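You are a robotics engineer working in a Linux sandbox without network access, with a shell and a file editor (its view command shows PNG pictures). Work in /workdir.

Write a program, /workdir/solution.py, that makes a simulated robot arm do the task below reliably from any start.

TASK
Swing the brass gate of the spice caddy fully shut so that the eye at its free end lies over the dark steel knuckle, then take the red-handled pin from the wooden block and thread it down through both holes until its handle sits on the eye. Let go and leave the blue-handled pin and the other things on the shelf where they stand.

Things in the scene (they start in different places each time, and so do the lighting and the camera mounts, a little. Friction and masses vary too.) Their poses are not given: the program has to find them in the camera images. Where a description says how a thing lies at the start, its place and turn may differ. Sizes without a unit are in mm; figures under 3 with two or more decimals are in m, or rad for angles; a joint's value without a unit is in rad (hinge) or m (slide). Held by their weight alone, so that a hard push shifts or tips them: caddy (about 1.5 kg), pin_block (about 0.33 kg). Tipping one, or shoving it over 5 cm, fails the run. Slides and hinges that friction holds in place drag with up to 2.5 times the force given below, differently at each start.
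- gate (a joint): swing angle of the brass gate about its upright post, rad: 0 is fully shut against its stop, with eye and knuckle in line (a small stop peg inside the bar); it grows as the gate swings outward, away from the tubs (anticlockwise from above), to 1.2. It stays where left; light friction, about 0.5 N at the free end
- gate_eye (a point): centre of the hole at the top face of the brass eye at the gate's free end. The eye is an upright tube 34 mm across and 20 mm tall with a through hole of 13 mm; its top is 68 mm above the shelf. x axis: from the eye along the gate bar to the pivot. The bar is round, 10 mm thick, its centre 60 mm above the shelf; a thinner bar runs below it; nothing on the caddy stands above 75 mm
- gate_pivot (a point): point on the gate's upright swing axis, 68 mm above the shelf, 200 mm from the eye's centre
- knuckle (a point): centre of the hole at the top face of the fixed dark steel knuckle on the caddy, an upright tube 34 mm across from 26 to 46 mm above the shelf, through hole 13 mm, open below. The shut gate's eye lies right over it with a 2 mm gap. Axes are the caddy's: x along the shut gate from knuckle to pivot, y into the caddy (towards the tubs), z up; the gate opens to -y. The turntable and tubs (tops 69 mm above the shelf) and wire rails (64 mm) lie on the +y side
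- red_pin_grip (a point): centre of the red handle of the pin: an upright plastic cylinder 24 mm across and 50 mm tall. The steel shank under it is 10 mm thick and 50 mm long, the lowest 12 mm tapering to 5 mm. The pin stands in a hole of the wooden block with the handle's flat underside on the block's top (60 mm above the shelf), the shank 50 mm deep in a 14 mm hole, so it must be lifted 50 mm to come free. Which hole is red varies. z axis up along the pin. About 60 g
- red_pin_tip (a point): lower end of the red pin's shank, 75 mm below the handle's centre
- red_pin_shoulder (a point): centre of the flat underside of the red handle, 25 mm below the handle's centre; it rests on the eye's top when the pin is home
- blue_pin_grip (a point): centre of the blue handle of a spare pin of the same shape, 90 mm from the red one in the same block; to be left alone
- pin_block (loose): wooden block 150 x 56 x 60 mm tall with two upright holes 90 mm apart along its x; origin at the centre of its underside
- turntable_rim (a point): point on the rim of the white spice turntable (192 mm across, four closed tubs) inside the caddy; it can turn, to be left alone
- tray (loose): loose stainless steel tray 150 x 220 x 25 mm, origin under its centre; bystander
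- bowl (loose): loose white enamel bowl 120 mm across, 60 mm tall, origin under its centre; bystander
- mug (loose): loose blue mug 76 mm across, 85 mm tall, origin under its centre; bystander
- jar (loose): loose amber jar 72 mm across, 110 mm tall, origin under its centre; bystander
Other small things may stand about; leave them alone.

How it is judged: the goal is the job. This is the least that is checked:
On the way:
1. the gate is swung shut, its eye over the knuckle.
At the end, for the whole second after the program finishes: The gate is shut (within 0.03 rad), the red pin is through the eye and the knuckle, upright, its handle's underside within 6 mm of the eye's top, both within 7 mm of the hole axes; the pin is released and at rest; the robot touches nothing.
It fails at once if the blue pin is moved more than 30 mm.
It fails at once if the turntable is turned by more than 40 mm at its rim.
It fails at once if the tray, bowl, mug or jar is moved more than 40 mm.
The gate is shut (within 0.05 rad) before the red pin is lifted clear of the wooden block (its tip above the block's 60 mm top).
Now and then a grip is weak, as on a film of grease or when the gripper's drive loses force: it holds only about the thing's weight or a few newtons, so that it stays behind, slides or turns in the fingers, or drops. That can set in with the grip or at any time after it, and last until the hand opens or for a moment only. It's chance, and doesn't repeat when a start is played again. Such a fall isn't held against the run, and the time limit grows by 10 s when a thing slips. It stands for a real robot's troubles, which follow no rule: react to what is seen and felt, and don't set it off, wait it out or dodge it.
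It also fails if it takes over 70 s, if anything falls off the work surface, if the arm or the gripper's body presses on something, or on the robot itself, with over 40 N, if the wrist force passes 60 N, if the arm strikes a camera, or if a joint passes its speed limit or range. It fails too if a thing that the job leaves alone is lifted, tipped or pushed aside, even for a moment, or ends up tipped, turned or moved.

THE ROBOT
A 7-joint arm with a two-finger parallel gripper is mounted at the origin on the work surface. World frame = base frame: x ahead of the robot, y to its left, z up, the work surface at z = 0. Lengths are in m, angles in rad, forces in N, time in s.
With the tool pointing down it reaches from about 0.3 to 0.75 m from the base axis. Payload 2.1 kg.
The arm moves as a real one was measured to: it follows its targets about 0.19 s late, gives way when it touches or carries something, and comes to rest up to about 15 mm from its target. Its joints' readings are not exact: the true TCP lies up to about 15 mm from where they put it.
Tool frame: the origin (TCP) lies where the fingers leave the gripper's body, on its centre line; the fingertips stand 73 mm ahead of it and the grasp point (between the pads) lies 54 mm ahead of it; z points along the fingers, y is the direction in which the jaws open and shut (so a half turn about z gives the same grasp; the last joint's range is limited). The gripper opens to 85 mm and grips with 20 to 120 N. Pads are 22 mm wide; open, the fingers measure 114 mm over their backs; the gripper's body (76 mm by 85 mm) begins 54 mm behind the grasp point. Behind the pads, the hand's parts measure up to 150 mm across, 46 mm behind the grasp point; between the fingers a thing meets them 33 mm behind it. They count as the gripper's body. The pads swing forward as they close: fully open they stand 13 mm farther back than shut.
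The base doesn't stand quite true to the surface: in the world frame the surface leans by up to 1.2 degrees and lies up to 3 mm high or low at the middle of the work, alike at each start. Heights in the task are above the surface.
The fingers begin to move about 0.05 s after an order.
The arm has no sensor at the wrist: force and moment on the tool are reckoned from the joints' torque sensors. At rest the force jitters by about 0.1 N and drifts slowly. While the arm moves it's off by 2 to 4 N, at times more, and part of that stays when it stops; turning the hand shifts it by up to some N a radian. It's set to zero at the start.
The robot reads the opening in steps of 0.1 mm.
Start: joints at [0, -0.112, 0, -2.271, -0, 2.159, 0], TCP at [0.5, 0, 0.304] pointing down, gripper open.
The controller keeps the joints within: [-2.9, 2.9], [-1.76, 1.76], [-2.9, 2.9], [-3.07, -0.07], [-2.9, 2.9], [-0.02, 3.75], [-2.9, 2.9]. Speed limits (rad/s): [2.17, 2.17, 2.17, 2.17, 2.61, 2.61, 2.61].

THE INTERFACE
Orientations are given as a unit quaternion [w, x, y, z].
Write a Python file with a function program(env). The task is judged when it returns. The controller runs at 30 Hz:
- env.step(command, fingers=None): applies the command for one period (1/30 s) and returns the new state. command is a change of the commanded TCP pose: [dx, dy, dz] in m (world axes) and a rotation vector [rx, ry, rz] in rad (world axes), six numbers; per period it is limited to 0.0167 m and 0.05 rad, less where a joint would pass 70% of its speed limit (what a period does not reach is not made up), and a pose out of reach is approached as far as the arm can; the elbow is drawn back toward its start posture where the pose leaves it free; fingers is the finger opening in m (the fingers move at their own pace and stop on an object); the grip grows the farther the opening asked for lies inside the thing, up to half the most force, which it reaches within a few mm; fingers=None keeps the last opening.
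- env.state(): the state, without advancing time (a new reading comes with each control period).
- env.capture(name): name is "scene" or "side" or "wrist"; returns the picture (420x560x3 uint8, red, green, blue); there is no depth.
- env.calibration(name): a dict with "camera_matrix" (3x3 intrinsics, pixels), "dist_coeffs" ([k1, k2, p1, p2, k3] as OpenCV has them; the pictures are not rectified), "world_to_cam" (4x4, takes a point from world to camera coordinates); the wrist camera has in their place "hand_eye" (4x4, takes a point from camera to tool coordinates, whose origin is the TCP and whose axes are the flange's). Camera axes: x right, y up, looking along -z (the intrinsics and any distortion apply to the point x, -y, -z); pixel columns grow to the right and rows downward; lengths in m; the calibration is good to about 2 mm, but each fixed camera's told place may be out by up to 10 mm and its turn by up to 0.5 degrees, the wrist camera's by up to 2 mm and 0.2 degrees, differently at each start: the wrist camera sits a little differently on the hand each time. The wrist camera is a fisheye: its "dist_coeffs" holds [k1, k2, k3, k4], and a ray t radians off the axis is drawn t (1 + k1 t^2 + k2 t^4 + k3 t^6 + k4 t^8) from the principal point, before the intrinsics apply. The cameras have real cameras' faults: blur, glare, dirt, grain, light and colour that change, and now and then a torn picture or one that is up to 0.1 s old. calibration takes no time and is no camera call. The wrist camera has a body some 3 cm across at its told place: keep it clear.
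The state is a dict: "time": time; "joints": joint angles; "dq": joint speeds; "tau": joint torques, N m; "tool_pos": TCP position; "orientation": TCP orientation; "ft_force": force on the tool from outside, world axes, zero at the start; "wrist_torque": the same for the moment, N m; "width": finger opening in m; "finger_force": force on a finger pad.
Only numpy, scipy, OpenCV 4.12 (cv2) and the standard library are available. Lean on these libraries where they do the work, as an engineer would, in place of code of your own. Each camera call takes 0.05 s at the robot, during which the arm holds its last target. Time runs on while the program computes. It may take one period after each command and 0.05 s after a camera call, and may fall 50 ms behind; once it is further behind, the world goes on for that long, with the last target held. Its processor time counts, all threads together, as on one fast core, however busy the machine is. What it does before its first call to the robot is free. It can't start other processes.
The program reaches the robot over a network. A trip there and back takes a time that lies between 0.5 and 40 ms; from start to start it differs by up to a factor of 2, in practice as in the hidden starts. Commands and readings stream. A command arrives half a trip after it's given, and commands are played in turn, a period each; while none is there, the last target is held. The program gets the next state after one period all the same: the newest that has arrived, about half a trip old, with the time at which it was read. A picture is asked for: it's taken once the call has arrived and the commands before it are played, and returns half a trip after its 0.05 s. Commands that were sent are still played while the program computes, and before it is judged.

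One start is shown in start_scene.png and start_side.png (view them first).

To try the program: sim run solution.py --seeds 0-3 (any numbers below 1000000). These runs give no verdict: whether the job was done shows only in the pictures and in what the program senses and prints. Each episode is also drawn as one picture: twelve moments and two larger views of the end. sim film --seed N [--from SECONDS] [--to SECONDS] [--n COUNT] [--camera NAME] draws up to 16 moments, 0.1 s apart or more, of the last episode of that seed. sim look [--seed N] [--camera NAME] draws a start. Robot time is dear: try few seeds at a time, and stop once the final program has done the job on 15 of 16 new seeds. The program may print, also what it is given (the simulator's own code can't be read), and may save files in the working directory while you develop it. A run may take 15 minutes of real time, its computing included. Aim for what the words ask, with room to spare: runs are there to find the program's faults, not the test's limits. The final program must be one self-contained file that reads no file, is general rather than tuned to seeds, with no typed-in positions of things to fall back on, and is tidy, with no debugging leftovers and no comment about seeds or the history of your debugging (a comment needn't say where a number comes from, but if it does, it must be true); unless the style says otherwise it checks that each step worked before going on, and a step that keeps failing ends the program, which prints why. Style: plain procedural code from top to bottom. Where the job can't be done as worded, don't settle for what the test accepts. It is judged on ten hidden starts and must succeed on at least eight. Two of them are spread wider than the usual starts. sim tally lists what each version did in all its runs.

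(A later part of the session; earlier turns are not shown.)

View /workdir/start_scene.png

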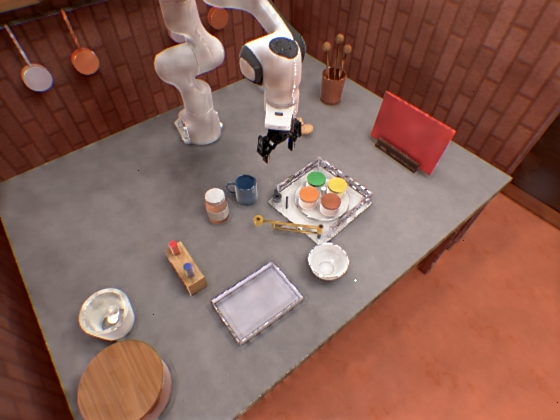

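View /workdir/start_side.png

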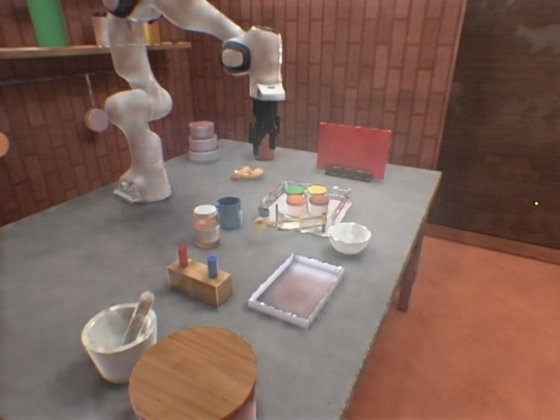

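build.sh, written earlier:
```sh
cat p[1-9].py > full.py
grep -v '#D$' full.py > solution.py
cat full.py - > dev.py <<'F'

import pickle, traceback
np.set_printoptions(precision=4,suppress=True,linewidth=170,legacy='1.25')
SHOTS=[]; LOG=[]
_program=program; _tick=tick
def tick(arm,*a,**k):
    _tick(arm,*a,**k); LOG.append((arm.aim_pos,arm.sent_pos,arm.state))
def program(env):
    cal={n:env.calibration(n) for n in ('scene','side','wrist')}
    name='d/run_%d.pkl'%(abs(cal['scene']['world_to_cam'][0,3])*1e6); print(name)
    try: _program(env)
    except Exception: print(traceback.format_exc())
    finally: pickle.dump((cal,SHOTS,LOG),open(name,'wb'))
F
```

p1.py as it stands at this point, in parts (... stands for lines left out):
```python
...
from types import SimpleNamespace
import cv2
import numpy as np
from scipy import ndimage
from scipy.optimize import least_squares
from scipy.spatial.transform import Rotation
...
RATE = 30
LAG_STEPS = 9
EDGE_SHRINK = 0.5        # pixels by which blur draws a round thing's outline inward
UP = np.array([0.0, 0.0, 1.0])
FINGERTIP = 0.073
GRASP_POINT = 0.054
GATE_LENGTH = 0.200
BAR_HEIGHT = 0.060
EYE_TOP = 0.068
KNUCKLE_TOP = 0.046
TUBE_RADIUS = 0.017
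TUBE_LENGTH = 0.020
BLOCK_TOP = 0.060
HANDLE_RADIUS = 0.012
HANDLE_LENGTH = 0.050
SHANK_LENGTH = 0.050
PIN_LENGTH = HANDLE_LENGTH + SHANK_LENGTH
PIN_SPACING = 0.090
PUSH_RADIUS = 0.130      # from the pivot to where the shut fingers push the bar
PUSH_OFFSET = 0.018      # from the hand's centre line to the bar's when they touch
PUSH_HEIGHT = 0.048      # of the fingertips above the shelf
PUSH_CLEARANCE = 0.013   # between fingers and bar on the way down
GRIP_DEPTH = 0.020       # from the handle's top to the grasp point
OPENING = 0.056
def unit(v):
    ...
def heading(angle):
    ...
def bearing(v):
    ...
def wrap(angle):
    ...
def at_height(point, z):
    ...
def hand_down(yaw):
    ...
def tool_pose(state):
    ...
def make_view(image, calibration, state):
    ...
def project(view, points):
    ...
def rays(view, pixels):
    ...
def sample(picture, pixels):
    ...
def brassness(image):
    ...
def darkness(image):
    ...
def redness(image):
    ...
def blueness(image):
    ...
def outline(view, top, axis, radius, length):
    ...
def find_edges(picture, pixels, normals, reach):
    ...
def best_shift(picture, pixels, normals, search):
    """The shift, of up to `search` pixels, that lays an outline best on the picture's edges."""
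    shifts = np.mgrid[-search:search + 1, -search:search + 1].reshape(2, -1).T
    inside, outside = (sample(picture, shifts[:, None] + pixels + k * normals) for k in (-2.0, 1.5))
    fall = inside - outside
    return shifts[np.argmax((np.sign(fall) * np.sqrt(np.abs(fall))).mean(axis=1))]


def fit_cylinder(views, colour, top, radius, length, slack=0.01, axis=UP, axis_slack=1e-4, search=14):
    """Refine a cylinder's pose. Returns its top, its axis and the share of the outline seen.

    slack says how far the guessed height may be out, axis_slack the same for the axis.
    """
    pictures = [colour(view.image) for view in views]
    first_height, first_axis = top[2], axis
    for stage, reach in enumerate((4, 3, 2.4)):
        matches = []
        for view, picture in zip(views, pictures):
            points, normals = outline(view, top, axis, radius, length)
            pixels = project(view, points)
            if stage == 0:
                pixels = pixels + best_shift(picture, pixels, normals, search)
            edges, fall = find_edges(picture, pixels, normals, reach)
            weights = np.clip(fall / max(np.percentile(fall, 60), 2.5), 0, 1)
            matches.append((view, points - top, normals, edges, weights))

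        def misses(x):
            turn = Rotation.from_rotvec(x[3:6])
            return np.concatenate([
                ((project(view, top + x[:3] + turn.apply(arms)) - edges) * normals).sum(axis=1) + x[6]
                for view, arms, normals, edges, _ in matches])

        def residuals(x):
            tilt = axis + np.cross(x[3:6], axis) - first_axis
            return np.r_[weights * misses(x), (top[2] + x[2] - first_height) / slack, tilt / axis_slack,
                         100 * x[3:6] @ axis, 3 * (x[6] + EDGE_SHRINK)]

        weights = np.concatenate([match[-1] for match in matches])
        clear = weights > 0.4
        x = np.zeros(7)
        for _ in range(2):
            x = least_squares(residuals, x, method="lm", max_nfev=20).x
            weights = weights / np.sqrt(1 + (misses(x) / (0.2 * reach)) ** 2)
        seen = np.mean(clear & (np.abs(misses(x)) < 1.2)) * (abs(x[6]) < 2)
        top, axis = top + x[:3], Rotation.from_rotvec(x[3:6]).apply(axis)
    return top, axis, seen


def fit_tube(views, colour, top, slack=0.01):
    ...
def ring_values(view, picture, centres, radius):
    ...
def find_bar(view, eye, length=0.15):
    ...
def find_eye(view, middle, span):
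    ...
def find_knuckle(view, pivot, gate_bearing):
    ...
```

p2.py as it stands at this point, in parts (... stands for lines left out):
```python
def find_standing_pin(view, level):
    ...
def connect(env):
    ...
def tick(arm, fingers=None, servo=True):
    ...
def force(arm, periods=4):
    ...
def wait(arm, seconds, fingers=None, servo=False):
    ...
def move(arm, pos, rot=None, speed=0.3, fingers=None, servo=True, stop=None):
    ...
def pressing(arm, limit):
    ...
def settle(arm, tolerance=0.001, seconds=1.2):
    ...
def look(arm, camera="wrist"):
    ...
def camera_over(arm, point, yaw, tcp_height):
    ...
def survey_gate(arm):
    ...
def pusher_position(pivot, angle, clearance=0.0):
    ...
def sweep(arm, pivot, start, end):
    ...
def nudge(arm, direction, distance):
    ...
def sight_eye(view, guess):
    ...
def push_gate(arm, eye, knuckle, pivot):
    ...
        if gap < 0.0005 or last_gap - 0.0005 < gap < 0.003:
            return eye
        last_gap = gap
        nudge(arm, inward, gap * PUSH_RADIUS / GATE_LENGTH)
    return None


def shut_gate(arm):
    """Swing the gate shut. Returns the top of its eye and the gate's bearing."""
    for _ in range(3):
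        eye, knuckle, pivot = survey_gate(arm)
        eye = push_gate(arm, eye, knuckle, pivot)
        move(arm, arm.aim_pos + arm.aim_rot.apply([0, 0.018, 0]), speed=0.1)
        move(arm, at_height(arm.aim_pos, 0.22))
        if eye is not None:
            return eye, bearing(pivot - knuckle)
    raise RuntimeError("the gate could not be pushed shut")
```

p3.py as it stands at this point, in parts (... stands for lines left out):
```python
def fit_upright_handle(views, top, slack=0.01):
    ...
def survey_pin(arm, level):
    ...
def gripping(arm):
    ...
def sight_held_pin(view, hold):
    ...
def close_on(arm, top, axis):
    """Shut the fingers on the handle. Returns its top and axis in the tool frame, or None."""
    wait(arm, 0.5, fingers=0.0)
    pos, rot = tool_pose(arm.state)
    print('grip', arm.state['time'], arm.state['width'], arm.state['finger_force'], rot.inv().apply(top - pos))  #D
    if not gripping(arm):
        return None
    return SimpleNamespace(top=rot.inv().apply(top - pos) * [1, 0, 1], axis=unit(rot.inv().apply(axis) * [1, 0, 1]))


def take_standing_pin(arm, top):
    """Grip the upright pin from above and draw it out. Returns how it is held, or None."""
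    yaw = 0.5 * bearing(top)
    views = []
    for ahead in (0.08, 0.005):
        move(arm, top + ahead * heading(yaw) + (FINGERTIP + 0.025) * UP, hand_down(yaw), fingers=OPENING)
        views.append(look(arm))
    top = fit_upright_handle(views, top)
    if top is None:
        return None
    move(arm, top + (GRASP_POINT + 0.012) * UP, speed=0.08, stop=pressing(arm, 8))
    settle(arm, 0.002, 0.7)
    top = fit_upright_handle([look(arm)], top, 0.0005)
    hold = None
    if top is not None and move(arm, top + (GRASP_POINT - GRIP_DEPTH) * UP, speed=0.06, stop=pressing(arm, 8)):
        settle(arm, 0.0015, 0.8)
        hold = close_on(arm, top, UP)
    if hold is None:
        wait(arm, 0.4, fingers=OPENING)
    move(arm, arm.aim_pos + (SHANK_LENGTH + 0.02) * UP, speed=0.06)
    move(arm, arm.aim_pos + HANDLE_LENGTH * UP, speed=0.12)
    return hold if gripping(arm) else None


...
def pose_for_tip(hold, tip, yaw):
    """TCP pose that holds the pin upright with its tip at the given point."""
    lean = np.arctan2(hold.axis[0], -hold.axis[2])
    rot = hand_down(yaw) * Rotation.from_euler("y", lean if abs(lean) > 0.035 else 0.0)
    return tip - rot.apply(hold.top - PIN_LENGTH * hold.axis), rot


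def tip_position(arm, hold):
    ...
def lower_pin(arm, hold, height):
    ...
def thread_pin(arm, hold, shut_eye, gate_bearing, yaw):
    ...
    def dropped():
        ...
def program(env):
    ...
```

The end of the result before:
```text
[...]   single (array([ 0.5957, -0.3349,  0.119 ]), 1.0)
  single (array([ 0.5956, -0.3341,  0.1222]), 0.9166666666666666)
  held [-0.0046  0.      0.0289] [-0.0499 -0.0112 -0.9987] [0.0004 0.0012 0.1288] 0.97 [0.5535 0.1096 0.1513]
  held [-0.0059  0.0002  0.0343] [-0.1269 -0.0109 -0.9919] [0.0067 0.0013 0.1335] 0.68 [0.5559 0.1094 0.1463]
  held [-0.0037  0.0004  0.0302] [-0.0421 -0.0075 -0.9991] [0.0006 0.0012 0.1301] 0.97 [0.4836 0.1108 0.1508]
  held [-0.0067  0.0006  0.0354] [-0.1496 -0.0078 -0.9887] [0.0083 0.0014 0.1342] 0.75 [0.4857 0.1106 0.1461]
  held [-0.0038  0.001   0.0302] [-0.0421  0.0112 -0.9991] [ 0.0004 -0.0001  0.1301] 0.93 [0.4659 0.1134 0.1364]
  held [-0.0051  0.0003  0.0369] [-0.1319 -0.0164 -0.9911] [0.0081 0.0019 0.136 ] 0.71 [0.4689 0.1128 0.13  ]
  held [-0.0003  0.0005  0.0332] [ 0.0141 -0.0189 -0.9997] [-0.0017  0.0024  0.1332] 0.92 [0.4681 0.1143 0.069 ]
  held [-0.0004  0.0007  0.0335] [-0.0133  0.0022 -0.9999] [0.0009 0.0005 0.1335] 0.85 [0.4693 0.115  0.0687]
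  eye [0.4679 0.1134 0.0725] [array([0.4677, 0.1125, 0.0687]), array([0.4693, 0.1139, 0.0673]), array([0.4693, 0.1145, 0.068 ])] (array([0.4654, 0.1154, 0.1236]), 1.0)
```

```bash
cd /workdir; cat > t4.py <<'E'
from dev import *
def load(n):
    cal,shots,log=pickle.load(open(f'd/run_{n}.pkl','rb')); return [make_view(s[2],cal[s[0]],s[1]) for s in shots],log,shots
rows=[]
for n,tg,top in ((336440,22.79,[-0.0017,0,0.0332]),(371990,22.88,[-0.0019,0,0.0329]),(343074,23.27,[-0.0014,0,0.0328])):
    V,log,shots=load(n); st=min(log,key=lambda l:abs(l[2]['time']-tg))[2]; ax=unit(tool_pose(st)[1].inv().apply(UP)*[1,0,1]); tip=np.array(top)-.1*ax; print(tip)
    row=[]
    for i in (10,11,12):
        v=V[i]; im=cv2.resize(shots[i][2][200:290,245:315,::-1],None,fx=8,fy=8,interpolation=cv2.INTER_CUBIC); im=cv2.normalize(im,None,0,255,cv2.NORM_MINMAX)
        for d,r in ((0,.0025),(.012,.005),(.05,.012),(.1,.012)):
            P=v.tool_pos+v.tool_rot.apply(tip+d*ax+r*heading(np.linspace(0,6.28,17)))
            for p in project(v,P): cv2.circle(im,tuple(((p-[245,200]+.5)*8).round().astype(int)),1,(0,255,0),-1)
        row.append(im)
    rows.append(np.hstack(row))
cv2.imwrite('m.png',np.vstack(rows))
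E
python t4.py
```

View /workdir/m.png

```text
[-0.0017  0.      0.1332]
[-0.002   0.      0.1329]
[-0.0015  0.      0.1328]
```

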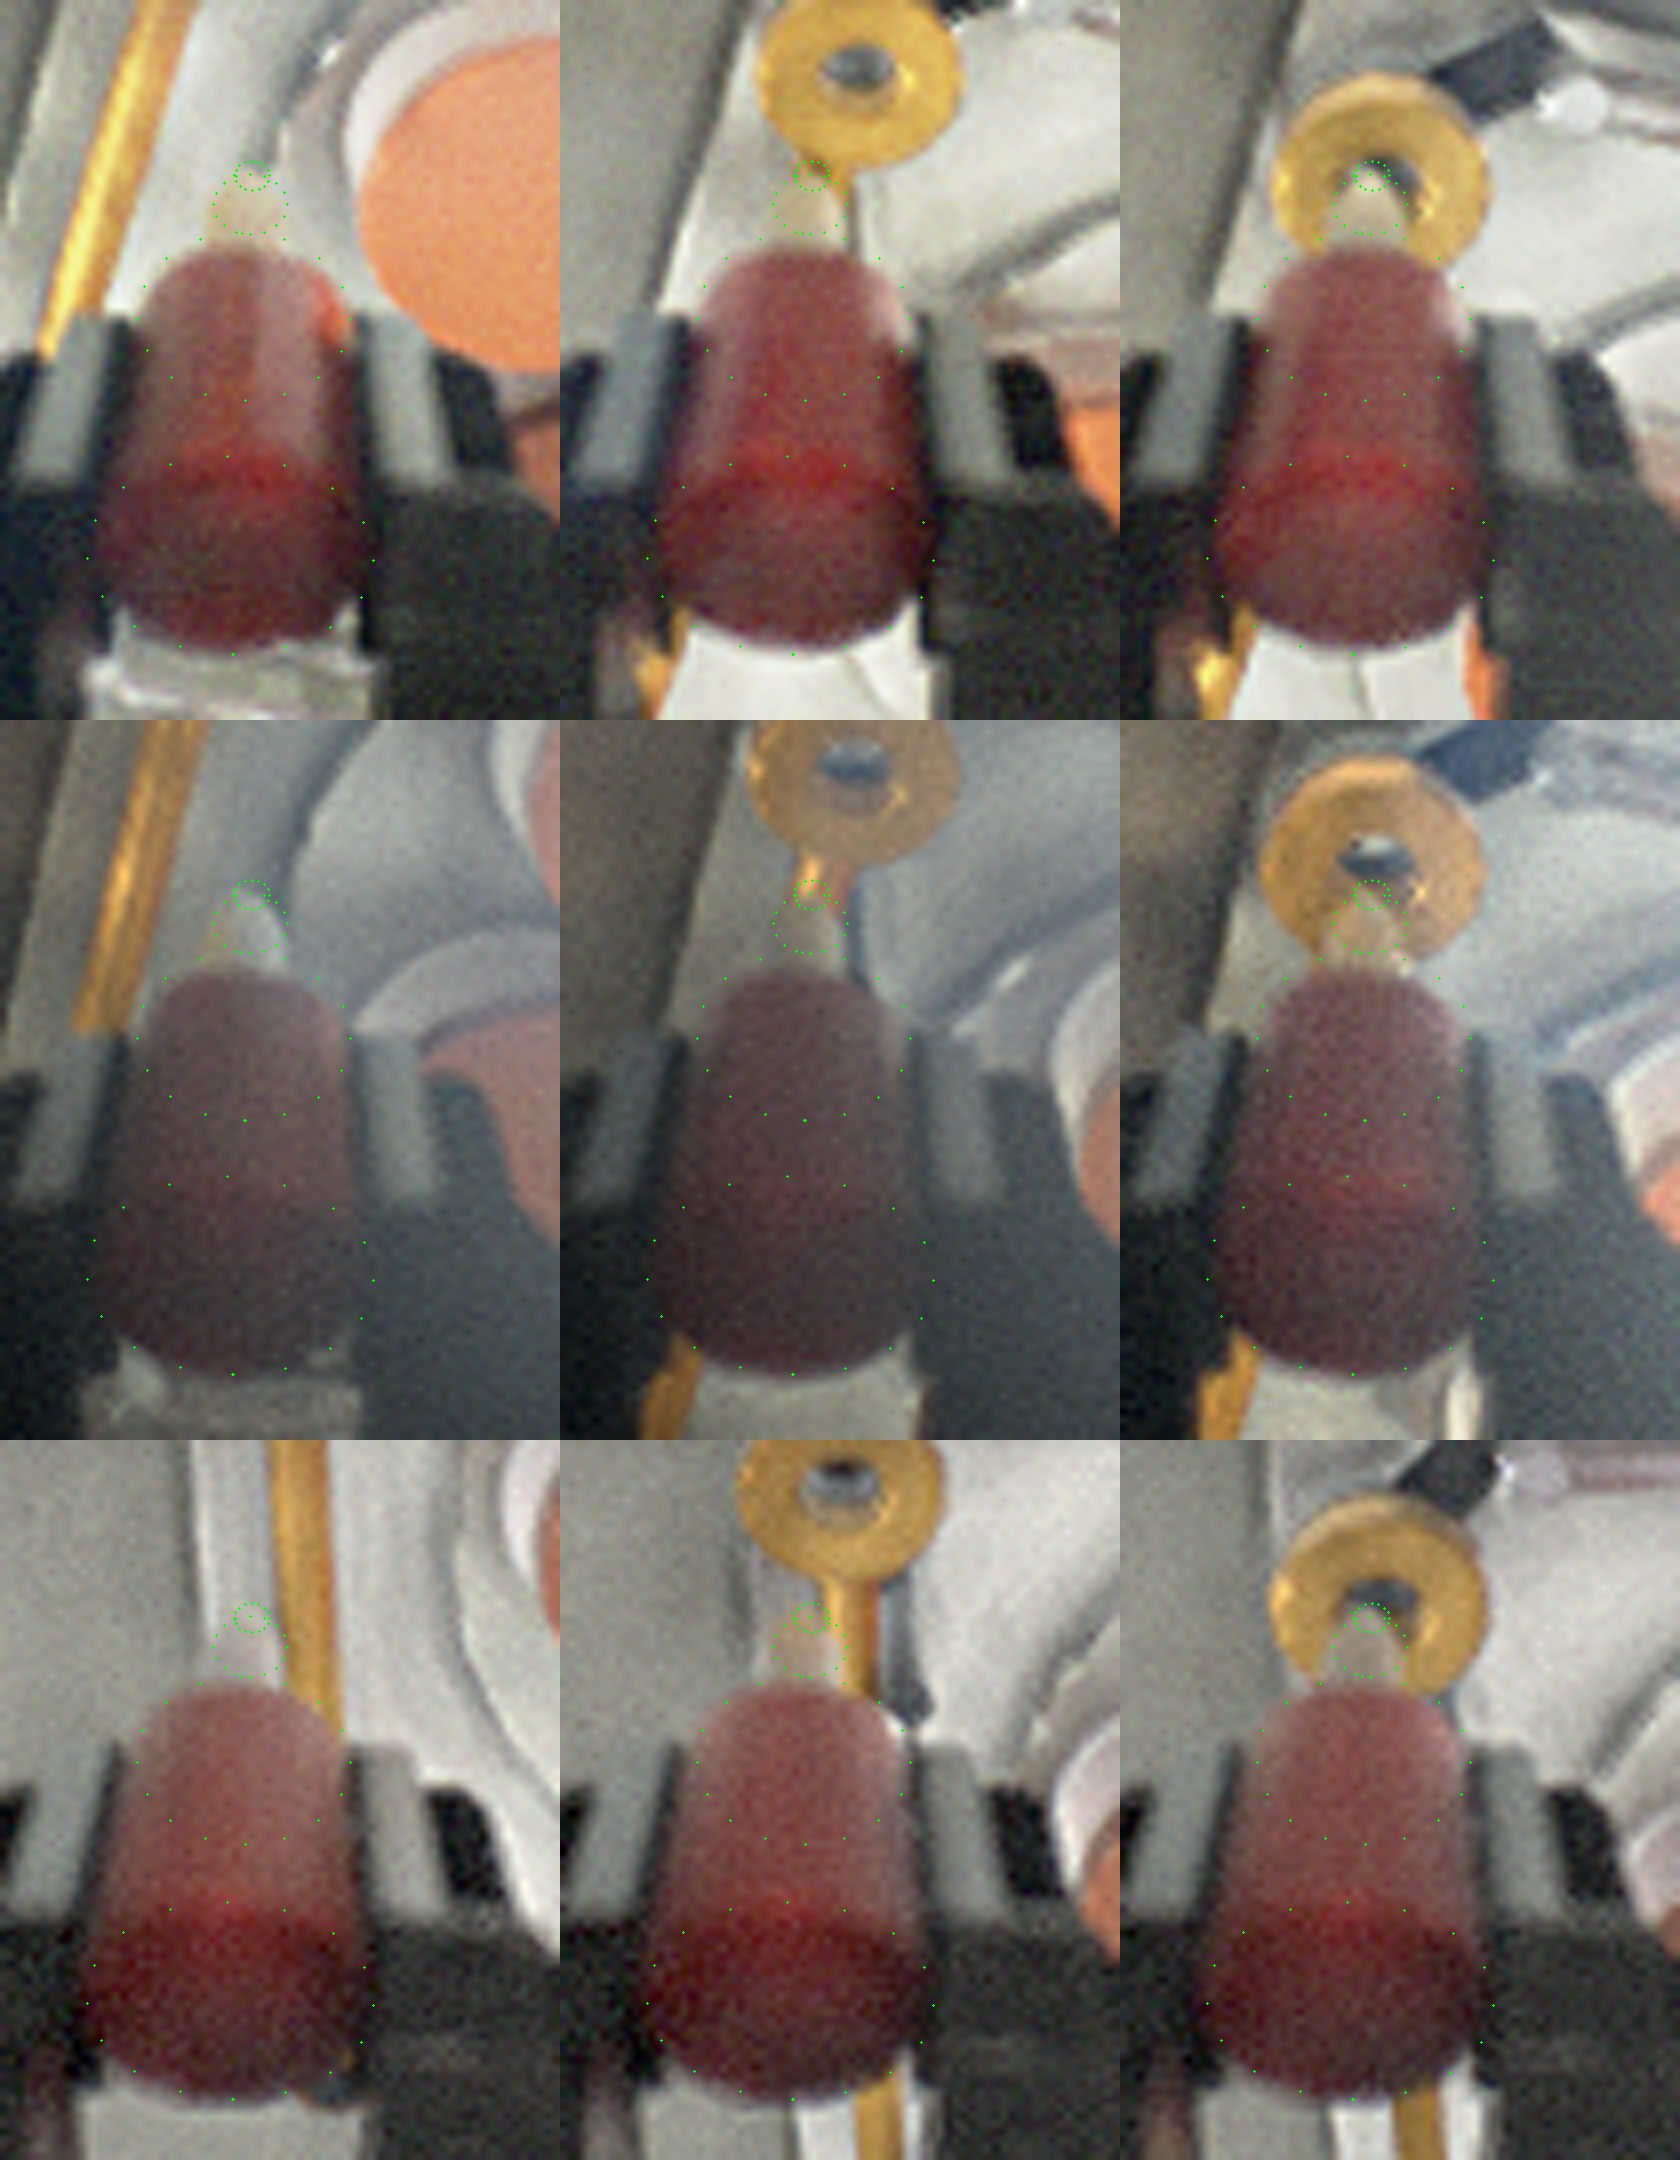

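```bash
cd /workdir; python - <<'E'
s=open('p1.py').read()
s=s.replace('''slack=0.01, axis=UP, axis_slack=1e-4, search=14):''','''slack=0.01, along=UP, axis=UP, axis_slack=1e-4, search=12):''')
s=s.replace("slack says how far the guessed height may be out, axis_slack the same for the axis.","slack says how far the guess may be out in the direction `along`, axis_slack how far its axis may.")
s=s.replace("first_height, first_axis = top[2], axis","first_middle, first_axis = top - axis * length / 2, axis")
s=s.replace('''            tilt = axis + np.cross(x[3:6], axis) - first_axis
            return np.r_[weights * misses(x), (top[2] + x[2] - first_height) / slack, tilt / axis_slack,
''','''            new_axis = axis + np.cross(x[3:6], axis)
            drift = top + x[:3] - new_axis * length / 2 - first_middle
            return np.r_[weights * misses(x), drift @ along / slack, (new_axis - first_axis) / axis_slack,
''')
open('p1.py','w').write(s)
s=open('p2.py').read()
s=s[:s.index("def shut_gate")]+'''def measure_eye(arm, eye):
    """The eye's top, triangulated from about where the hand will hold the pin over it, or None."""
    views = []
    for ahead in (0.1, 0.005):
        move(arm, eye + [ahead, 0, 0.145], hand_down(0.0))
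        views.append(look(arm))
    return fit_tube(views, brassness, eye, 0.003)


def shut_gate(arm):
    """Swing the gate shut. Returns the top of its eye and its bearing."""
    for _ in range(3):
        eye, knuckle, pivot = survey_gate(arm)
        pushed = push_gate(arm, eye, knuckle, pivot)
        move(arm, arm.aim_pos + arm.aim_rot.apply([0, 0.018, 0]), speed=0.1)
        move(arm, at_height(arm.aim_pos, 0.2))
        eye = None if pushed is None else measure_eye(arm, pushed)
        print('shut', arm.state['time'], pushed, eye)  #D
        if eye is not None and np.linalg.norm((eye - pushed)[:2]) < 0.007:
            return SimpleNamespace(eye=eye, bearing=bearing(pivot - knuckle))
    raise RuntimeError("the gate could not be pushed shut")
'''
open('p2.py','w').write(s)
E
cat > p3.py <<'E'


# ---------------------------------------------------------- taking the pin

def fit_handle_top(views, top, slack=0.01):
    """Centre of the upright handle's top face, or None. Its glossy side shows no colour from above."""
    top, _, seen = fit_cylinder(views, redness, top, HANDLE_RADIUS, 0.0, slack, search=22)
    print('handle', top, seen)  #D
    return top if seen > 0.6 else None


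def survey_block(arm, level):
    """Rough top of the red pin where it stands in the block."""
    for spot in ([0.6, -0.24, 0.32], [0.66, -0.05, 0.3], [0.45, -0.4, 0.32], [0.55, 0.25, 0.32]):
        move(arm, np.array(spot), hand_down(0.0), speed=0.32, fingers=OPENING)
        top = find_standing_pin(look(arm), level)
        top = None if top is None else measure_standing_pin(arm, top)
        if top is not None:
            return top
    raise RuntimeError("the red pin could not be found in its block")


def measure_standing_pin(arm, top):
    """Triangulate the upright handle's top, ending above it. None if it isn't there."""
    yaw = 0.5 * bearing(top)
    views = []
    for ahead in (0.075, 0.005):
        move(arm, top + ahead * heading(yaw) + (FINGERTIP + 0.035) * UP, hand_down(yaw), fingers=OPENING)
        views.append(look(arm))
    return fit_handle_top(views, top)


def gripping(arm):
    return 0.017 < arm.state["width"] < 0.028


def sight_held_pin(view, hold):
    """How the pin is held now: as before unless it is seen to have slipped; None if it isn't seen."""
    back = view.tool_rot.inv()
    grip = hold.top - GRIP_DEPTH * hold.axis
    across = view.tool_rot.apply(np.cross([0, 1, 0], hold.axis))
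    best, best_seen = None, 0.5
    for slide, turn in ((0, 0), (0.015, 0), (0.03, 0), (0.005, 0.45), (0.005, -0.45), (0.005, 0.9)):
        axis = Rotation.from_euler("y", turn).apply(hold.axis)
        top = view.tool_pos + view.tool_rot.apply(grip + (GRIP_DEPTH - slide) * axis)
        top, axis, seen = fit_cylinder([view], redness, top, HANDLE_RADIUS, HANDLE_LENGTH,
                                       0.0003, across, view.tool_rot.apply(axis), 0.1, search=8)
        top, axis = back.apply(top - view.tool_pos), back.apply(axis)
        if seen > best_seen and abs(top[1]) < 0.005 and abs(axis[1]) < 0.12:
            flat = unit(axis * [1, 0, 1])  # the pads keep the pin in their own plane
            best, best_seen = SimpleNamespace(top=top + (flat - axis) * HANDLE_LENGTH / 2, axis=flat), seen
        if best_seen > 0.75:
            break
    print('held', best and (best.top, best.axis), round(best_seen, 2), slide, turn)  #D
    if best is not None and np.linalg.norm(best.top - hold.top) < 0.004 and np.linalg.norm(best.axis - hold.axis) < 0.08:
        return SimpleNamespace(top=np.array([hold.top[0], best.top[1], hold.top[2]]), axis=hold.axis)
    print('SLIPPED')  #D
    return best


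def close_on(arm, top, axis):
    """Shut the fingers on the handle. Returns its top and axis in the tool frame, or None."""
    wait(arm, 0.5, fingers=0.0)
    pos, rot = tool_pose(arm.state)
    print('grip', arm.state['time'], arm.state['width'], arm.state['finger_force'], rot.inv().apply(top - pos))  #D
    if not gripping(arm):
        return None
    return SimpleNamespace(top=rot.inv().apply(top - pos) * [1, 0, 1], axis=unit(rot.inv().apply(axis) * [1, 0, 1]))


def take_standing_pin(arm, top):
    """Grip the upright pin from above and draw it out. Returns how it is held, or None."""
    move(arm, top + (GRASP_POINT + 0.012) * UP, speed=0.08, stop=pressing(arm, 8))
    settle(arm, 0.002, 0.6)
    top = fit_handle_top([look(arm)], top, 0.0005)
    if top is None or not move(arm, top + (GRASP_POINT - GRIP_DEPTH) * UP, speed=0.06, stop=pressing(arm, 8)):
        return None
    settle(arm, 0.002, 0.7)
    hold = close_on(arm, top, UP)
    if hold is None:
        return None

    # Half way out the shank is still in its hole: a pin that lags behind is set back from here.
    gripped_at = arm.aim_pos
    move(arm, gripped_at + 0.028 * UP, speed=0.07)
    now = sight_held_pin(look(arm), hold) if gripping(arm) else None
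    if now is None or abs(now.top[2] - hold.top[2]) > 0.006:
        print('BEHIND')  #D
        move(arm, gripped_at, speed=0.05, stop=pressing(arm, 4))
        return None
    move(arm, gripped_at + (PIN_LENGTH + 0.02) * UP, speed=0.1)
    return now if gripping(arm) else None


# -------------------------------------------------------- threading the pin

def pose_for_tip(hold, tip, yaw):
    """TCP pose that holds the pin upright with its tip at the given point."""
    rot = hand_down(yaw) * Rotation.from_euler("y", np.arctan2(hold.axis[0], -hold.axis[2]))
    return tip - rot.apply(hold.top - PIN_LENGTH * hold.axis), rot


def tip_position(arm, hold):
    pos, rot = tool_pose(arm.state)
    return pos + rot.apply(hold.top - PIN_LENGTH * hold.axis)


def lower_pin(arm, hold, eye):
    """Lower the pin until something stops it or it must be home. Returns the tip's depth in the eye."""
    blocked = pressing(arm, 5)
    for _ in range(5 * RATE):
        depth = (eye - tip_position(arm, hold))[2]
        if blocked() or not gripping(arm) or depth > SHANK_LENGTH + 0.005:
            break
        arm.aim_pos = arm.aim_pos - 0.025 / RATE * UP
        tick(arm)
    print('lowered', arm.state['time'], force(arm, 2), arm.state['finger_force'], tip_position(arm, hold) - eye)  #D
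    move(arm, at_height(arm.aim_pos, arm.state["tool_pos"][2]), servo=False)
    return depth


def thread_pin(arm, hold, gate, yaw):
    """Carry the pin to the eye and lower it through. Ends when it is down or no longer in the hand."""
    def dropped():
        return not gripping(arm)

    eye = gate.eye
    inward = heading(gate.bearing + np.pi / 2)
    move(arm, *pose_for_tip(hold, eye + 0.02 * heading(yaw) + 0.065 * UP, yaw), speed=0.25, stop=dropped)
    for offset in (0.0, 0.004, -0.004, 0.008, -0.008):
        for hover in (0.012, 0.008):
            if dropped():
                return
            view = look(arm)
            hold = sight_held_pin(view, hold) or hold
            seen = sight_eye(view, eye) if hover > 0.01 else fit_tube([view], brassness, eye, 0.0005)
            print('eye', arm.state['time'], seen)  #D
            eye = eye if seen is None else seen
            move(arm, *pose_for_tip(hold, eye + offset * heading(yaw) + hover * UP, yaw), speed=0.07, stop=dropped)
            settle(arm)
        print('off', tip_position(arm, hold) - eye)  #D
        depth = lower_pin(arm, hold, eye)
        if 0.016 < depth < 0.036 and gripping(arm):
            # The tip is through the eye and stands on the knuckle: bring the gate home with it.
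            ajar = max((gate.eye - eye) @ inward, 0.0) + 0.003
            move(arm, arm.aim_pos + 0.005 * UP)
            move(arm, arm.aim_pos + ajar * inward, speed=0.02)
            settle(arm, 0.002, 0.6)
            eye = eye + ajar * inward
            depth = lower_pin(arm, hold, eye)
        if dropped():
            return
        hold = sight_held_pin(look(arm), hold) or hold
        miss = tip_position(arm, hold) - eye
        if miss[2] < -0.036 and np.linalg.norm(miss[:2]) < 0.02:
            return
        move(arm, arm.aim_pos + (max(depth, 0.0) + 0.04) * UP, speed=0.06)
    raise RuntimeError("the pin would not go through the eye and the knuckle")


def let_go(arm):
    """Open the fingers and draw the hand back clear of the pin."""
    wait(arm, 0.5, fingers=OPENING)
    move(arm, arm.aim_pos - arm.aim_rot.apply([0, 0, 0.07]), speed=0.1)


def program(env):
    arm = connect(env)
    gate = shut_gate(arm)
    top = survey_block(arm, gate.eye[2] - EYE_TOP)
    for _ in range(3):
        hold = take_standing_pin(arm, top)
        if hold is not None:
            break
        let_go(arm)
        top = measure_standing_pin(arm, top)
    thread_pin(arm, hold, gate, 0.0)
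    print('gripping', gripping(arm))
    let_go(arm)
    print('FINAL', fit_handle_top([look(arm)], gate.eye + HANDLE_LENGTH * UP) - gate.eye)
E
sed -i 's|    _tick(arm,\*a,\*\*k); LOG|    f=arm.state["finger_force"]; _tick(arm,*a,**k)\n    if f>30 and arm.state["finger_force"]<30 and arm.state["time"]>15: print("FORCEFALL",arm.state["time"],arm.state["finger_force"],arm.state["width"])\n    LOG|' build.sh
sh build.sh; sim run dev.py --seeds 4-11 > out.txt; cat out.txt
```

```text
seed 4: ran (56.94 s, 0.12 s of it while the program computed)
  peaks (forces smoothed over 0.04 s; joint_speed as a share of its limit): {'wrist_N': 7.61, 'joint_speed': 0.37}
  printed:
    d/run_297984.pkl
    eye [ 0.5102 -0.1046  0.0742]
    knuckle [0.4958 0.0325 0.048 ] [ 0.6896 -0.0161  0.0742]
    radius 0.19974869503688106
    knuckle [0.4942 0.0352 0.0479] [ 0.4882 -0.0215  0.07  ]
    nearly 0.01658962517244661
    gap 9.9333 8.4 -0.3 [ 0.9759 -0.773   0.2758]
    nudge -9.556289095971615e-05 0.2740125912339104
    gap 12.8 -1.6 0.4 [ 0.5817 -1.1143 -0.6066]
    shut 16.625 [0.4942 0.0369 0.0698] [0.4968 0.0364 0.0709]
    pin 46.40418 63.262016
    handle [ 0.4902 -0.4488  0.1215] 1.0
    handle [ 0.4917 -0.4484  0.1215] 0.8541666666666666
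    grip 27.375 0.022686 58.65698754787445 [-0.0009 -0.0001  0.0339]
    held (array([-0.0019,  0.0009,  0.032 ]), array([-0.0403, -0.    , -0.9992])) 0.81 0.015 0
    held (array([-0.0024,  0.0006,  0.0318]), array([-0.061 , -0.    , -0.9981])) 0.93 0 0
    eye 33.4583 [0.4978 0.0352 0.0709]
    held (array([-0.0024,  0.0005,  0.0319]), array([-0.062 , -0.    , -0.9981])) 0.88 0 0
    eye 37.0167 [0.4968 0.0371 0.0708]
    off [0.0003 0.0001 0.0082]
    lowered 38.4167 [ 1.257  -0.455   5.5078] 59.08343195915222 [ 0.0031  0.0005 -0.0011]
    held (array([-0.0027,  0.0008,  0.0318]), array([-0.0726, -0.    , -0.9974])) 0.83 0 0
    held (array([-0.0025,  0.0006,  0.0318]), array([-0.0664, -0.    , -0.9978])) 0.82 0 0
    eye 40.85 None
    held (array([-0.0027,  0.001 ,  0.0319]), array([-0.0716, -0.    , -0.9974])) 0.88 0 0
    eye 43.1083 [0.4967 0.0372 0.0708]
    off [0.0048 0.0003 0.0077]
    lowered 45.3417 [-0.6887 -0.2902  5.2121] 59.18993890285492 [ 0.005   0.0004 -0.0008]
    held (array([-0.0026,  0.001 ,  0.0318]), array([-0.0707,  0.    , -0.9975])) 0.81 0 0
    held (array([-0.0025,  0.0005,  0.0317]), array([-0.0643, -0.    , -0.9979])) 0.92 0 0
    eye 47.5917 [0.4972 0.0368 0.0708]
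    held (array([-0.0022,  0.0004,  0.0318]), array([-0.0562, -0.    , -0.9984])) 0.82 0 0
    eye 49.3917 [0.4969 0.0373 0.0708]
    off [-0.0036  0.      0.0079]
    lowered 52.7583 [ 0.905  -0.3242  6.3435] 59.264532923698425 [-0.0028  0.0008 -0.0505]
    held (array([-0.0007,  0.001 ,  0.033 ]), array([ 0.0072, -0.    , -1.    ])) 0.82 0.015 0
    gripping True
    FORCEFALL 53.5583 0.0 0.02508
    handle [0.4948 0.0383 0.1217] 1.0
    FINAL [-0.0019  0.0019  0.0508]
seed 5: ran (47.89 s)
  peaks (forces smoothed over 0.04 s; joint_speed as a share of its limit): {'wrist_N': 6.75, 'joint_speed': 0.39}
  printed:
    d/run_339969.pkl
    eye [0.4929 0.1205 0.07  ]
    knuckle [0.4865 0.2047 0.0457] [0.6841 0.1793 0.07  ]
    radius 0.19923383936607797
    knuckle [0.4841 0.2128 0.0457] [0.4854 0.145  0.0678]
    nearly -0.03684150013788284
    gap 10.325 11.6 -0.5 [ 1.1911 -2.4184  0.7278]
    nudge -5.1310829842332595e-05 3.1001539681112957
    gap 12.9583 0.9 -1.9 [-0.9985 -5.5699  1.7294]
    nudge -5.214857345670065e-05 0.3814389234937497
    gap 13.9917 -1.6 -2.3 [-0.6    -5.5471  0.9343]
    shut 17.8583 [0.4865 0.2141 0.0676] [0.4887 0.2135 0.0688]
    pin 30.925804 37.139267
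    handle [ 0.4957 -0.4469  0.122 ] 1.0
    handle [ 0.4975 -0.4471  0.122 ] 0.9583333333333334
    grip 29.2417 0.022686 58.73416721820831 [-0.001  -0.0004  0.0335]
    held (array([-0.0013,  0.0002,  0.0315]), array([-0.0113, -0.    , -0.9999])) 0.83 0 0
    held (array([-0.0016,  0.0004,  0.0316]), array([-0.0255, -0.    , -0.9997])) 0.99 0 0
    eye 36.025 None
    held (array([-0.002 ,  0.0003,  0.0314]), array([-0.0399, -0.    , -0.9992])) 0.92 0 0
    eye 39.5833 [0.4889 0.2142 0.0687]
    off [-0.001  -0.0004  0.0091]
    lowered 43.75 [-3.0234 -2.0486  4.2511] 59.33847784996033 [-0.0005  0.0006 -0.0502]
    held (array([-0.0034,  0.0002,  0.0305]), array([-0.0955, -0.    , -0.9954])) 0.78 0.015 0
    SLIPPED
    gripping True
    FORCEFALL 44.5417 0.0 0.02508
    handle [0.4876 0.215  0.1214] 0.9791666666666666
    FINAL [-0.0012  0.0015  0.0526]
seed 6: ran (55.34 s, 0.11 s of it while the program computed)
  peaks (forces smoothed over 0.04 s; joint_speed as a share of its limit): {'wrist_N': 5.99, 'joint_speed': 0.58}
  printed:
    d/run_316959.pkl
    eye [ 0.5123 -0.0189  0.0769]
    knuckle [0.4493 0.1409 0.052 ] [0.6504 0.1258 0.0769]
    radius 0.20171843912409082
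    knuckle [0.4471 0.1419 0.0518] [0.452  0.0819 0.0735]
    nearly 0.0033558047347185954
    gap 10.6083 9.5 -0.5 [-2.1654 -0.7564 -0.2744]
    nudge -1.639150796839406e-05 2.1723728328637355
    gap 12.2667 -1.8 0.5 [-0.6859 -2.797  -1.3815]
    shut 16.0167 [0.4467 0.1437 0.0735] [0.4497 0.1437 0.0732]
    pin 54.396572 61.111557
    handle [ 0.6489 -0.291   0.1236] 0.9479166666666666
    handle [ 0.6496 -0.2905  0.1236] 0.9375
    grip 26.8417 0.022686 58.851953744888306 [-0.001  -0.0001  0.0336]
    held (array([-0.0019,  0.0004,  0.0313]), array([-0.0366, -0.    , -0.9993])) 0.85 0 0
    held (array([-0.0021,  0.0001,  0.032 ]), array([-0.0436, -0.    , -0.999 ])) 0.85 0 0
    eye 32.8583 [0.4503 0.1429 0.0731]
    held (array([-0.0018,  0.0001,  0.0319]), array([-0.0353,  0.    , -0.9994])) 0.9 0 0
    eye 36.4167 [0.4502 0.1445 0.0731]
    off [0.0002 0.0011 0.0078]
    lowered 37.85 [-1.799  -0.7029  4.5137] 59.08006310462952 [ 0.0017  0.0003 -0.001 ]
    held (array([-0.0022, -0.0002,  0.0318]), array([-0.0489, -0.    , -0.9988])) 0.83 0 0
    held (array([-0.002 ,  0.    ,  0.0315]), array([-0.0393, -0.    , -0.9992])) 0.85 0 0
    eye 40.1 None
    held (array([-0.0024, -0.0001,  0.0319]), array([-0.056 , -0.    , -0.9984])) 0.9 0 0
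    eye 42.3667 [0.4495 0.1445 0.073 ]
    off [ 0.0036 -0.0001  0.0077]
    lowered 43.7333 [-2.1413  0.4416  6.7468] 59.53035056591034 [ 0.0039  0.0001 -0.0004]
    held (array([-0.0021,  0.0001,  0.0317]), array([-0.0444,  0.    , -0.999 ])) 0.93 0 0
    held (array([-0.002 ,  0.0001,  0.0318]), array([-0.0413,  0.    , -0.9991])) 0.81 0 0
    eye 46.0333 None
    held (array([-0.0021,  0.    ,  0.0318]), array([-0.0445, -0.    , -0.999 ])) 0.88 0 0
    eye 47.8333 [0.45   0.1448 0.073 ]
    off [-0.0038 -0.0002  0.0079]
    lowered 51.1667 [-1.4067  0.7025  2.7794] 59.05528664588928 [-0.0031  0.0007 -0.0503]
    held (array([-0.0023,  0.    ,  0.0316]), array([-0.0516,  0.    , -0.9987])) 0.76 0.015 0
    gripping True
    FORCEFALL 51.9583 0.0 0.02508
    handle [0.4476 0.1454 0.1253] 1.0
    FINAL [-0.002   0.0018  0.0522]
seed 7: ran (57.29 s, 0.12 s of it while the program computed)
  peaks (forces smoothed over 0.04 s; joint_speed as a share of its limit): {'wrist_N': 6.82, 'joint_speed': 0.37}
  printed:
    d/run_369887.pkl
    eye [ 0.5453 -0.0704  0.0755]
    knuckle [0.5333 0.0375 0.0498] [0.7312 0.0035 0.0755]
    radius 0.20070882069900464
    knuckle [0.5309 0.039  0.0498] [ 0.5299 -0.0224  0.0719]
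    nearly -0.0030634318498140023
    gap 10.325 7.4 0.3 [-0.9417 -2.616   1.1852]
    nudge -1.394921563087348e-05 2.7053626570840277
    gap 13.1083 -0.4 0.4 [ 1.5639 -6.0874 -1.465 ]
    shut 17.05 [0.5306 0.0395 0.0718] [0.5331 0.0389 0.0746]
    pin 22.666464 42.665356
    handle [ 0.334  -0.3843  0.1216] 1.0
    handle [ 0.335  -0.3836  0.1216] 0.8125
    grip 28.325 0.022686 58.63386332988739 [-0.0018 -0.0009  0.0335]
    FORCEFALL 28.425 18.929556012153625 0.023484
    held (array([-0.0081,  0.0012,  0.0538]), array([-0.4311, -0.    , -0.9023])) 0.98 0.005 0.45
    SLIPPED
    BEHIND
    handle [ 0.334  -0.3829  0.1217] 1.0
    handle [ 0.3346 -0.3817  0.1217] 0.8333333333333334
    grip 39.1 0.022686 58.59923958778381 [-0.001   0.      0.0322]
    held (array([-0.0026,  0.0015,  0.0313]), array([-0.067 , -0.    , -0.9978])) 0.86 0 0
    held (array([-0.0021,  0.0013,  0.0306]), array([-0.0492, -0.    , -0.9988])) 0.78 0 0
    eye 45.2333 [0.5344 0.0379 0.0746]
    held (array([-0.0024,  0.0014,  0.031 ]), array([-0.0569, -0.    , -0.9984])) 0.93 0 0
    eye 48.825 [0.533  0.0396 0.0746]
    off [-0.0008  0.      0.009 ]
    lowered 53.0917 [-4.4674  0.4918  8.56  ] 59.274702072143555 [-0.0002  0.0006 -0.0514]
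    held (array([0.0024, 0.0017, 0.0347]), array([ 0.138 , -0.    , -0.9904])) 0.79 0 0
    SLIPPED
    gripping True
    FORCEFALL 53.9083 2.7437061443924904 0.024054000000000002
    handle [0.5325 0.0408 0.1243] 1.0
    FINAL [-0.0006  0.0019  0.0497]
seed 8: ran (43.18 s, 0.05 s of it while the program computed)
  peaks (forces smoothed over 0.04 s; joint_speed as a share of its limit): {'wrist_N': 8.91, 'joint_speed': 0.41}
  printed:
    d/run_305746.pkl
    eye [ 0.5217 -0.0409  0.076 ]
    knuckle [0.4315 0.0938 0.0503] [0.6266 0.1294 0.076 ]
    radius 0.1983470006894955
    knuckle [0.4298 0.0929 0.0502] [0.4485 0.0379 0.0722]
    nearly 0.009069952487972432
    gap 10.3 10.3 -0.2 [ 1.6839 -1.3158 -0.6927]
    nudge -3.307386748641105e-05 -0.6072951595136059
    gap 11.8167 -1.3 0.3 [ 1.6443 -1.8101 -2.3026]
    shut 15.55 [0.4293 0.0941 0.072 ] [0.4312 0.0937 0.0718]
    pin 65.85209 88.28351
    handle [ 0.6051 -0.2815  0.1219] 1.0
    handle [ 0.6056 -0.2809  0.122 ] 0.9791666666666666
    grip 25.9083 0.022686 58.72028589248657 [-0.0007  0.      0.0338]
    held (array([-0.0013,  0.0015,  0.0325]), array([-0.0252, -0.    , -0.9997])) 0.92 0 0
    held (array([-0.0016,  0.0014,  0.0313]), array([-0.035 , -0.    , -0.9994])) 0.96 0 0
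    eye 31.6917 [0.4322 0.0929 0.0718]
    held (array([-0.0018,  0.0015,  0.0315]), array([-0.0425, -0.    , -0.9991])) 0.94 0 0
    eye 35.0833 [0.4313 0.0945 0.0718]
    off [0.0004 0.0002 0.008 ]
    lowered 39.05 [-3.2249  2.2251  8.0697] 59.78558421134949 [-0.0003  0.0002 -0.0496]
    held (array([-0.0029,  0.0012,  0.0309]), array([-0.0892,  0.    , -0.996 ])) 0.94 0 0
    SLIPPED
    gripping True
    FORCEFALL 39.8333 0.0 0.02508
    handle [0.4311 0.0946 0.1253] 1.0
    FINAL [-0.0001  0.0009  0.0535]
seed 9: ran (55.53 s, 0.59 s of it while the program computed)
  peaks (forces smoothed over 0.04 s; joint_speed as a share of its limit): {'wrist_N': 8.31, 'joint_speed': 0.37}
  printed:
    d/run_368230.pkl
    eye [ 0.5716 -0.0572  0.0775]
    knuckle [0.4948 0.0677 0.052 ] [0.6914 0.1029 0.0775]
    radius 0.19968525860254557
    knuckle [0.493  0.0686 0.052 ] [0.5119 0.0133 0.0741]
    nearly 0.00819276541269981
    gap 10.2917 8.8 -0.8 [-0.5582 -1.7649 -1.312 ]
    nudge -3.059881800534375e-05 0.2724855556769388
    gap 11.95 -1.8 -0.7 [-0.5014 -2.7263 -1.7292]
    shut 15.8583 [0.4934 0.0705 0.0739] [0.495  0.0701 0.0735]
    pin 26.25385 27.87178
    handle [ 0.5027 -0.3958  0.123 ] 1.0
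    handle [ 0.5038 -0.3955  0.123 ] 0.875
    grip 26.5167 0.022686 58.79681468009949 [-0.0006 -0.0002  0.0338]
    held (array([-0.0041,  0.0035,  0.0556]), array([-0.3128,  0.    , -0.9498])) 0.61 0.005 0.9
    SLIPPED
    BEHIND
    FORCEFALL 28.95 2.1220145747065544 0.024054000000000002
    handle [ 0.5009 -0.3915  0.1243] 1.0
    handle [ 0.5008 -0.39    0.1244] 0.7708333333333334
    grip 36.9833 0.022686 58.61139893531799 [-0.0022 -0.001   0.0338]
    held (array([-0.0029, -0.0004,  0.0317]), array([-0.0336,  0.    , -0.9994])) 0.74 0.005 0.9
    held (array([-0.0033, -0.001 ,  0.031 ]), array([-0.0479,  0.    , -0.9989])) 0.67 0.005 0.9
    eye 43.1333 [0.4954 0.0693 0.0735]
    held (array([-0.0071,  0.0003,  0.0291]), array([-0.3757, -0.    , -0.9267])) 0.72 0.005 0.9
    SLIPPED
    eye 46.5667 [0.4948 0.0708 0.0735]
    off [0.0005 0.0004 0.0088]
    lowered 51.2583 [-4.4893 -2.0047  4.0894] 59.19300734996796 [-0.0061 -0.0009 -0.0446]
    held (array([0.0011, 0.0003, 0.0385]), array([-0.2178, -0.    , -0.976 ])) 0.82 0 0
    SLIPPED
    gripping True
    FORCEFALL 52.0833 2.7332691103219986 0.024054000000000002
    handle [0.5145 0.0661 0.1237] 0.16666666666666666
    Traceback (most recent call last):
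      File "/workdir/dev.py", line 718, in program
        try: _program(env)
             ~~~~~~~~^^^^^
      File "/workdir/dev.py", line 705, in program
        print('FINAL', fit_handle_top([look(arm)], gate.eye + HANDLE_LENGTH * UP) - gate.eye)
                       ~~~~~~~~~~~~~~~~~~~~~~~~~~~~~~~~~~~~~~~~~~~~~~~~~~~~~~~~~~~^~~~~~~~~~
    TypeError: unsupported operand type(s) for -: 'NoneType' and 'float'
seed 10: ran (51.58 s, 0.07 s of it while the program computed)
  peaks (forces smoothed over 0.04 s; joint_speed as a share of its limit): {'wrist_N': 7.83, 'joint_speed': 0.34}
  printed:
    d/run_347725.pkl
    eye [ 0.5374 -0.0368  0.0753]
    knuckle [0.5221 0.0909 0.0487] [0.7176 0.0499 0.0753]
    radius 0.199737906801756
    knuckle [0.5194 0.0916 0.0486] [0.5161 0.033  0.0706]
    nearly 0.008847424114975577
    gap 9.6833 9.3 0.1 [-0.2798 -3.5234 -1.9464]
    nudge -3.370138848912685e-05 -0.751522917131746
    gap 11.7583 -0.8 0.5 [-0.5601 -3.0519 -0.7371]
    shut 15.55 [0.5191 0.0925 0.0705] [0.5219 0.0922 0.0714]
    pin 84.13651 121.31874
    handle [ 0.5395 -0.2754  0.1203] 1.0
    handle [ 0.5397 -0.2744  0.1203] 0.9166666666666666
    grip 25.2917 0.022686 58.746936321258545 [-0.0006 -0.0001  0.0363]
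    FORCEFALL 25.3917 10.157725811004639 0.023712
    held (array([-0.0061,  0.0029,  0.0577]), array([-0.3953, -0.    , -0.9185])) 0.81 0.005 0.45
    SLIPPED
    BEHIND
    handle [ 0.5378 -0.2751  0.1208] 1.0
    handle [ 0.5381 -0.2738  0.1208] 0.9375
    grip 35.7667 0.022686 58.66002559661865 [-0.0015 -0.0005  0.0335]
    FORCEFALL 37.0833 4.613289535045624 0.023826
    held (array([-0.003 ,  0.0022,  0.0325]), array([-0.0599, -0.    , -0.9982])) 0.85 0 0
    held (array([-0.0032,  0.0019,  0.0356]), array([-0.0699,  0.    , -0.9976])) 0.96 0 0
    eye 41.325 [0.5231 0.0911 0.0714]
    held (array([-0.0032,  0.002 ,  0.0357]), array([-0.0697, -0.    , -0.9976])) 0.97 0 0
    eye 44.4 [0.5218 0.0929 0.0714]
    off [-0.0003 -0.0013  0.0086]
    lowered 47.4667 [-6.74    0.2645  8.6124] 60.371882915496826 [-0.0009  0.0006 -0.0455]
    held (array([-0.0059,  0.0021,  0.0336]), array([-0.1788, -0.    , -0.9839])) 0.97 0.015 0
    SLIPPED
    gripping True
    FORCEFALL 48.25 0.0 0.02622
    handle [0.5214 0.094  0.1219] 1.0
    FINAL [-0.0005  0.0019  0.0504]
seed 11: stopped at 70.00 s: out of time (70.0 s, 0.78 s of it while the program computed)
  peaks (forces smoothed over 0.04 s; joint_speed as a share of its limit): {'wrist_N': 6.7, 'joint_speed': 0.45}
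  printed:
    d/run_370652.pkl
    eye [ 0.4722 -0.0236  0.0709]
    knuckle [0.4765 0.0708 0.0459] [0.6687 0.0139 0.0709]
    radius 0.20043716308275794
    knuckle [0.4753 0.0728 0.0459] [0.467  0.0131 0.068 ]
    nearly 0.00023513184846563062
    gap 9.5083 9.2 -0.2 [-1.5457 -3.9812  0.6781]
    nudge -5.783846406520743e-05 1.3300193141082064
    gap 12.4917 -1.1 0.9 [-0.0509 -5.9773  0.7457]
    shut 16.5 [0.4747 0.0741 0.0679] [0.4772 0.0742 0.0713]
    pin 34.932297 123.67277
    handle [ 0.3559 -0.2801  0.1195] 0.9895833333333334
    handle [ 0.3563 -0.2788  0.1195] 0.9375
    grip 27.6417 0.022686 58.6224639415741 [-0.0009 -0.0002  0.0339]
    held (array([-0.0087, -0.0017,  0.028 ]), array([-0.4889,  0.    , -0.8724])) 0.89 0.005 0.45
    SLIPPED
    held (array([0.0182, 0.0009, 0.0539]), array([ 0.1589, -0.    , -0.9873])) 0.75 0.005 0.9
    SLIPPED
    eye 33.5 None
    held (array([0.019 , 0.0008, 0.0536]), array([ 0.1915,  0.    , -0.9815])) 0.71 0.005 0.9
    eye 37.1083 [0.4782 0.0766 0.0713]
    off [-0.0021 -0.0001  0.0056]
    lowered 41.9167 [3.851  0.2066 6.2371] 58.97930324077606 [ 0.0038  0.0005 -0.0539]
    held (array([0.0085, 0.0017, 0.0657]), array([-0.1505,  0.    , -0.9886])) 0.75 0.005 0.9
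    SLIPPED
    held (array([0.0083, 0.0018, 0.0626]), array([-0.1416,  0.    , -0.9899])) 0.74 0.005 0.9
    eye 45.2917 [0.4716 0.0748 0.0713]
    held (array([-0.001 , -0.0009,  0.0544]), array([-0.6082,  0.    , -0.7937])) 0.74 0.005 0.9
    SLIPPED
    eye 47.3583 [0.4703 0.0722 0.0713]
    off [0.0067 0.0003 0.0094]
    lowered 52.5917 [ 2.9171  0.4686 -2.0715] 58.90719652175903 [ 0.004   0.0012 -0.0555]
    held (array([-0.0053,  0.0002,  0.0364]), array([-0.1533, -0.    , -0.9882])) 0.83 0.005 -0.45
    SLIPPED
    held (array([-0.0042,  0.0002,  0.0317]), array([-0.0824, -0.    , -0.9966])) 0.96 0 0
    SLIPPED
    eye 55.8417 [0.5169 0.0433 0.0713]
    held (array([-0.0046, -0.    ,  0.0308]), array([-0.0981, -0.    , -0.9952])) 0.82 0 0
    eye 58.425 [0.529  0.056  0.0714]
    off [-0.0009 -0.0002  0.0066]
    lowered 60.8583 [-0.1041 -0.4035  4.6274] 59.28734064102173 [-0.0035  0.0002  0.    ]
    held (array([-0.0045, -0.    ,  0.0309]), array([-0.0964,  0.    , -0.9953])) 0.76 0 0
    held (array([-0.0047,  0.0001,  0.0304]), array([-0.0993, -0.    , -0.9951])) 0.82 0 0
    eye 63.2 None
    held (array([-0.0048, -0.0003,  0.0308]), array([-0.1046, -0.    , -0.9945])) 0.79 0 0
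    eye 65.65 [0.5241 0.0543 0.0714]
    off [0.0088 0.0002 0.0085]
    lowered 67.6167 [-2.1152 -0.5623  6.1009] 59.39757585525513 [ 0.0052 -0.0004 -0.0001]
    held (array([-0.0045, -0.0001,  0.0308]), array([-0.0932, -0.    , -0.9956])) 0.81 0 0
seed 4 drawn, picture: /workdir/pics/film_17_4.png
seed 5 drawn, picture: /workdir/pics/film_17_5.png
seed 6 drawn, picture: /workdir/pics/film_17_6.png
seed 7 drawn, picture: /workdir/pics/film_17_7.png
seed 8 drawn, picture: /workdir/pics/film_17_8.png
seed 9 drawn, picture: /workdir/pics/film_17_9.png
seed 10 drawn, picture: /workdir/pics/film_17_10.png
seed 11 drawn, picture: /workdir/pics/film_17_11.png
8 run
```

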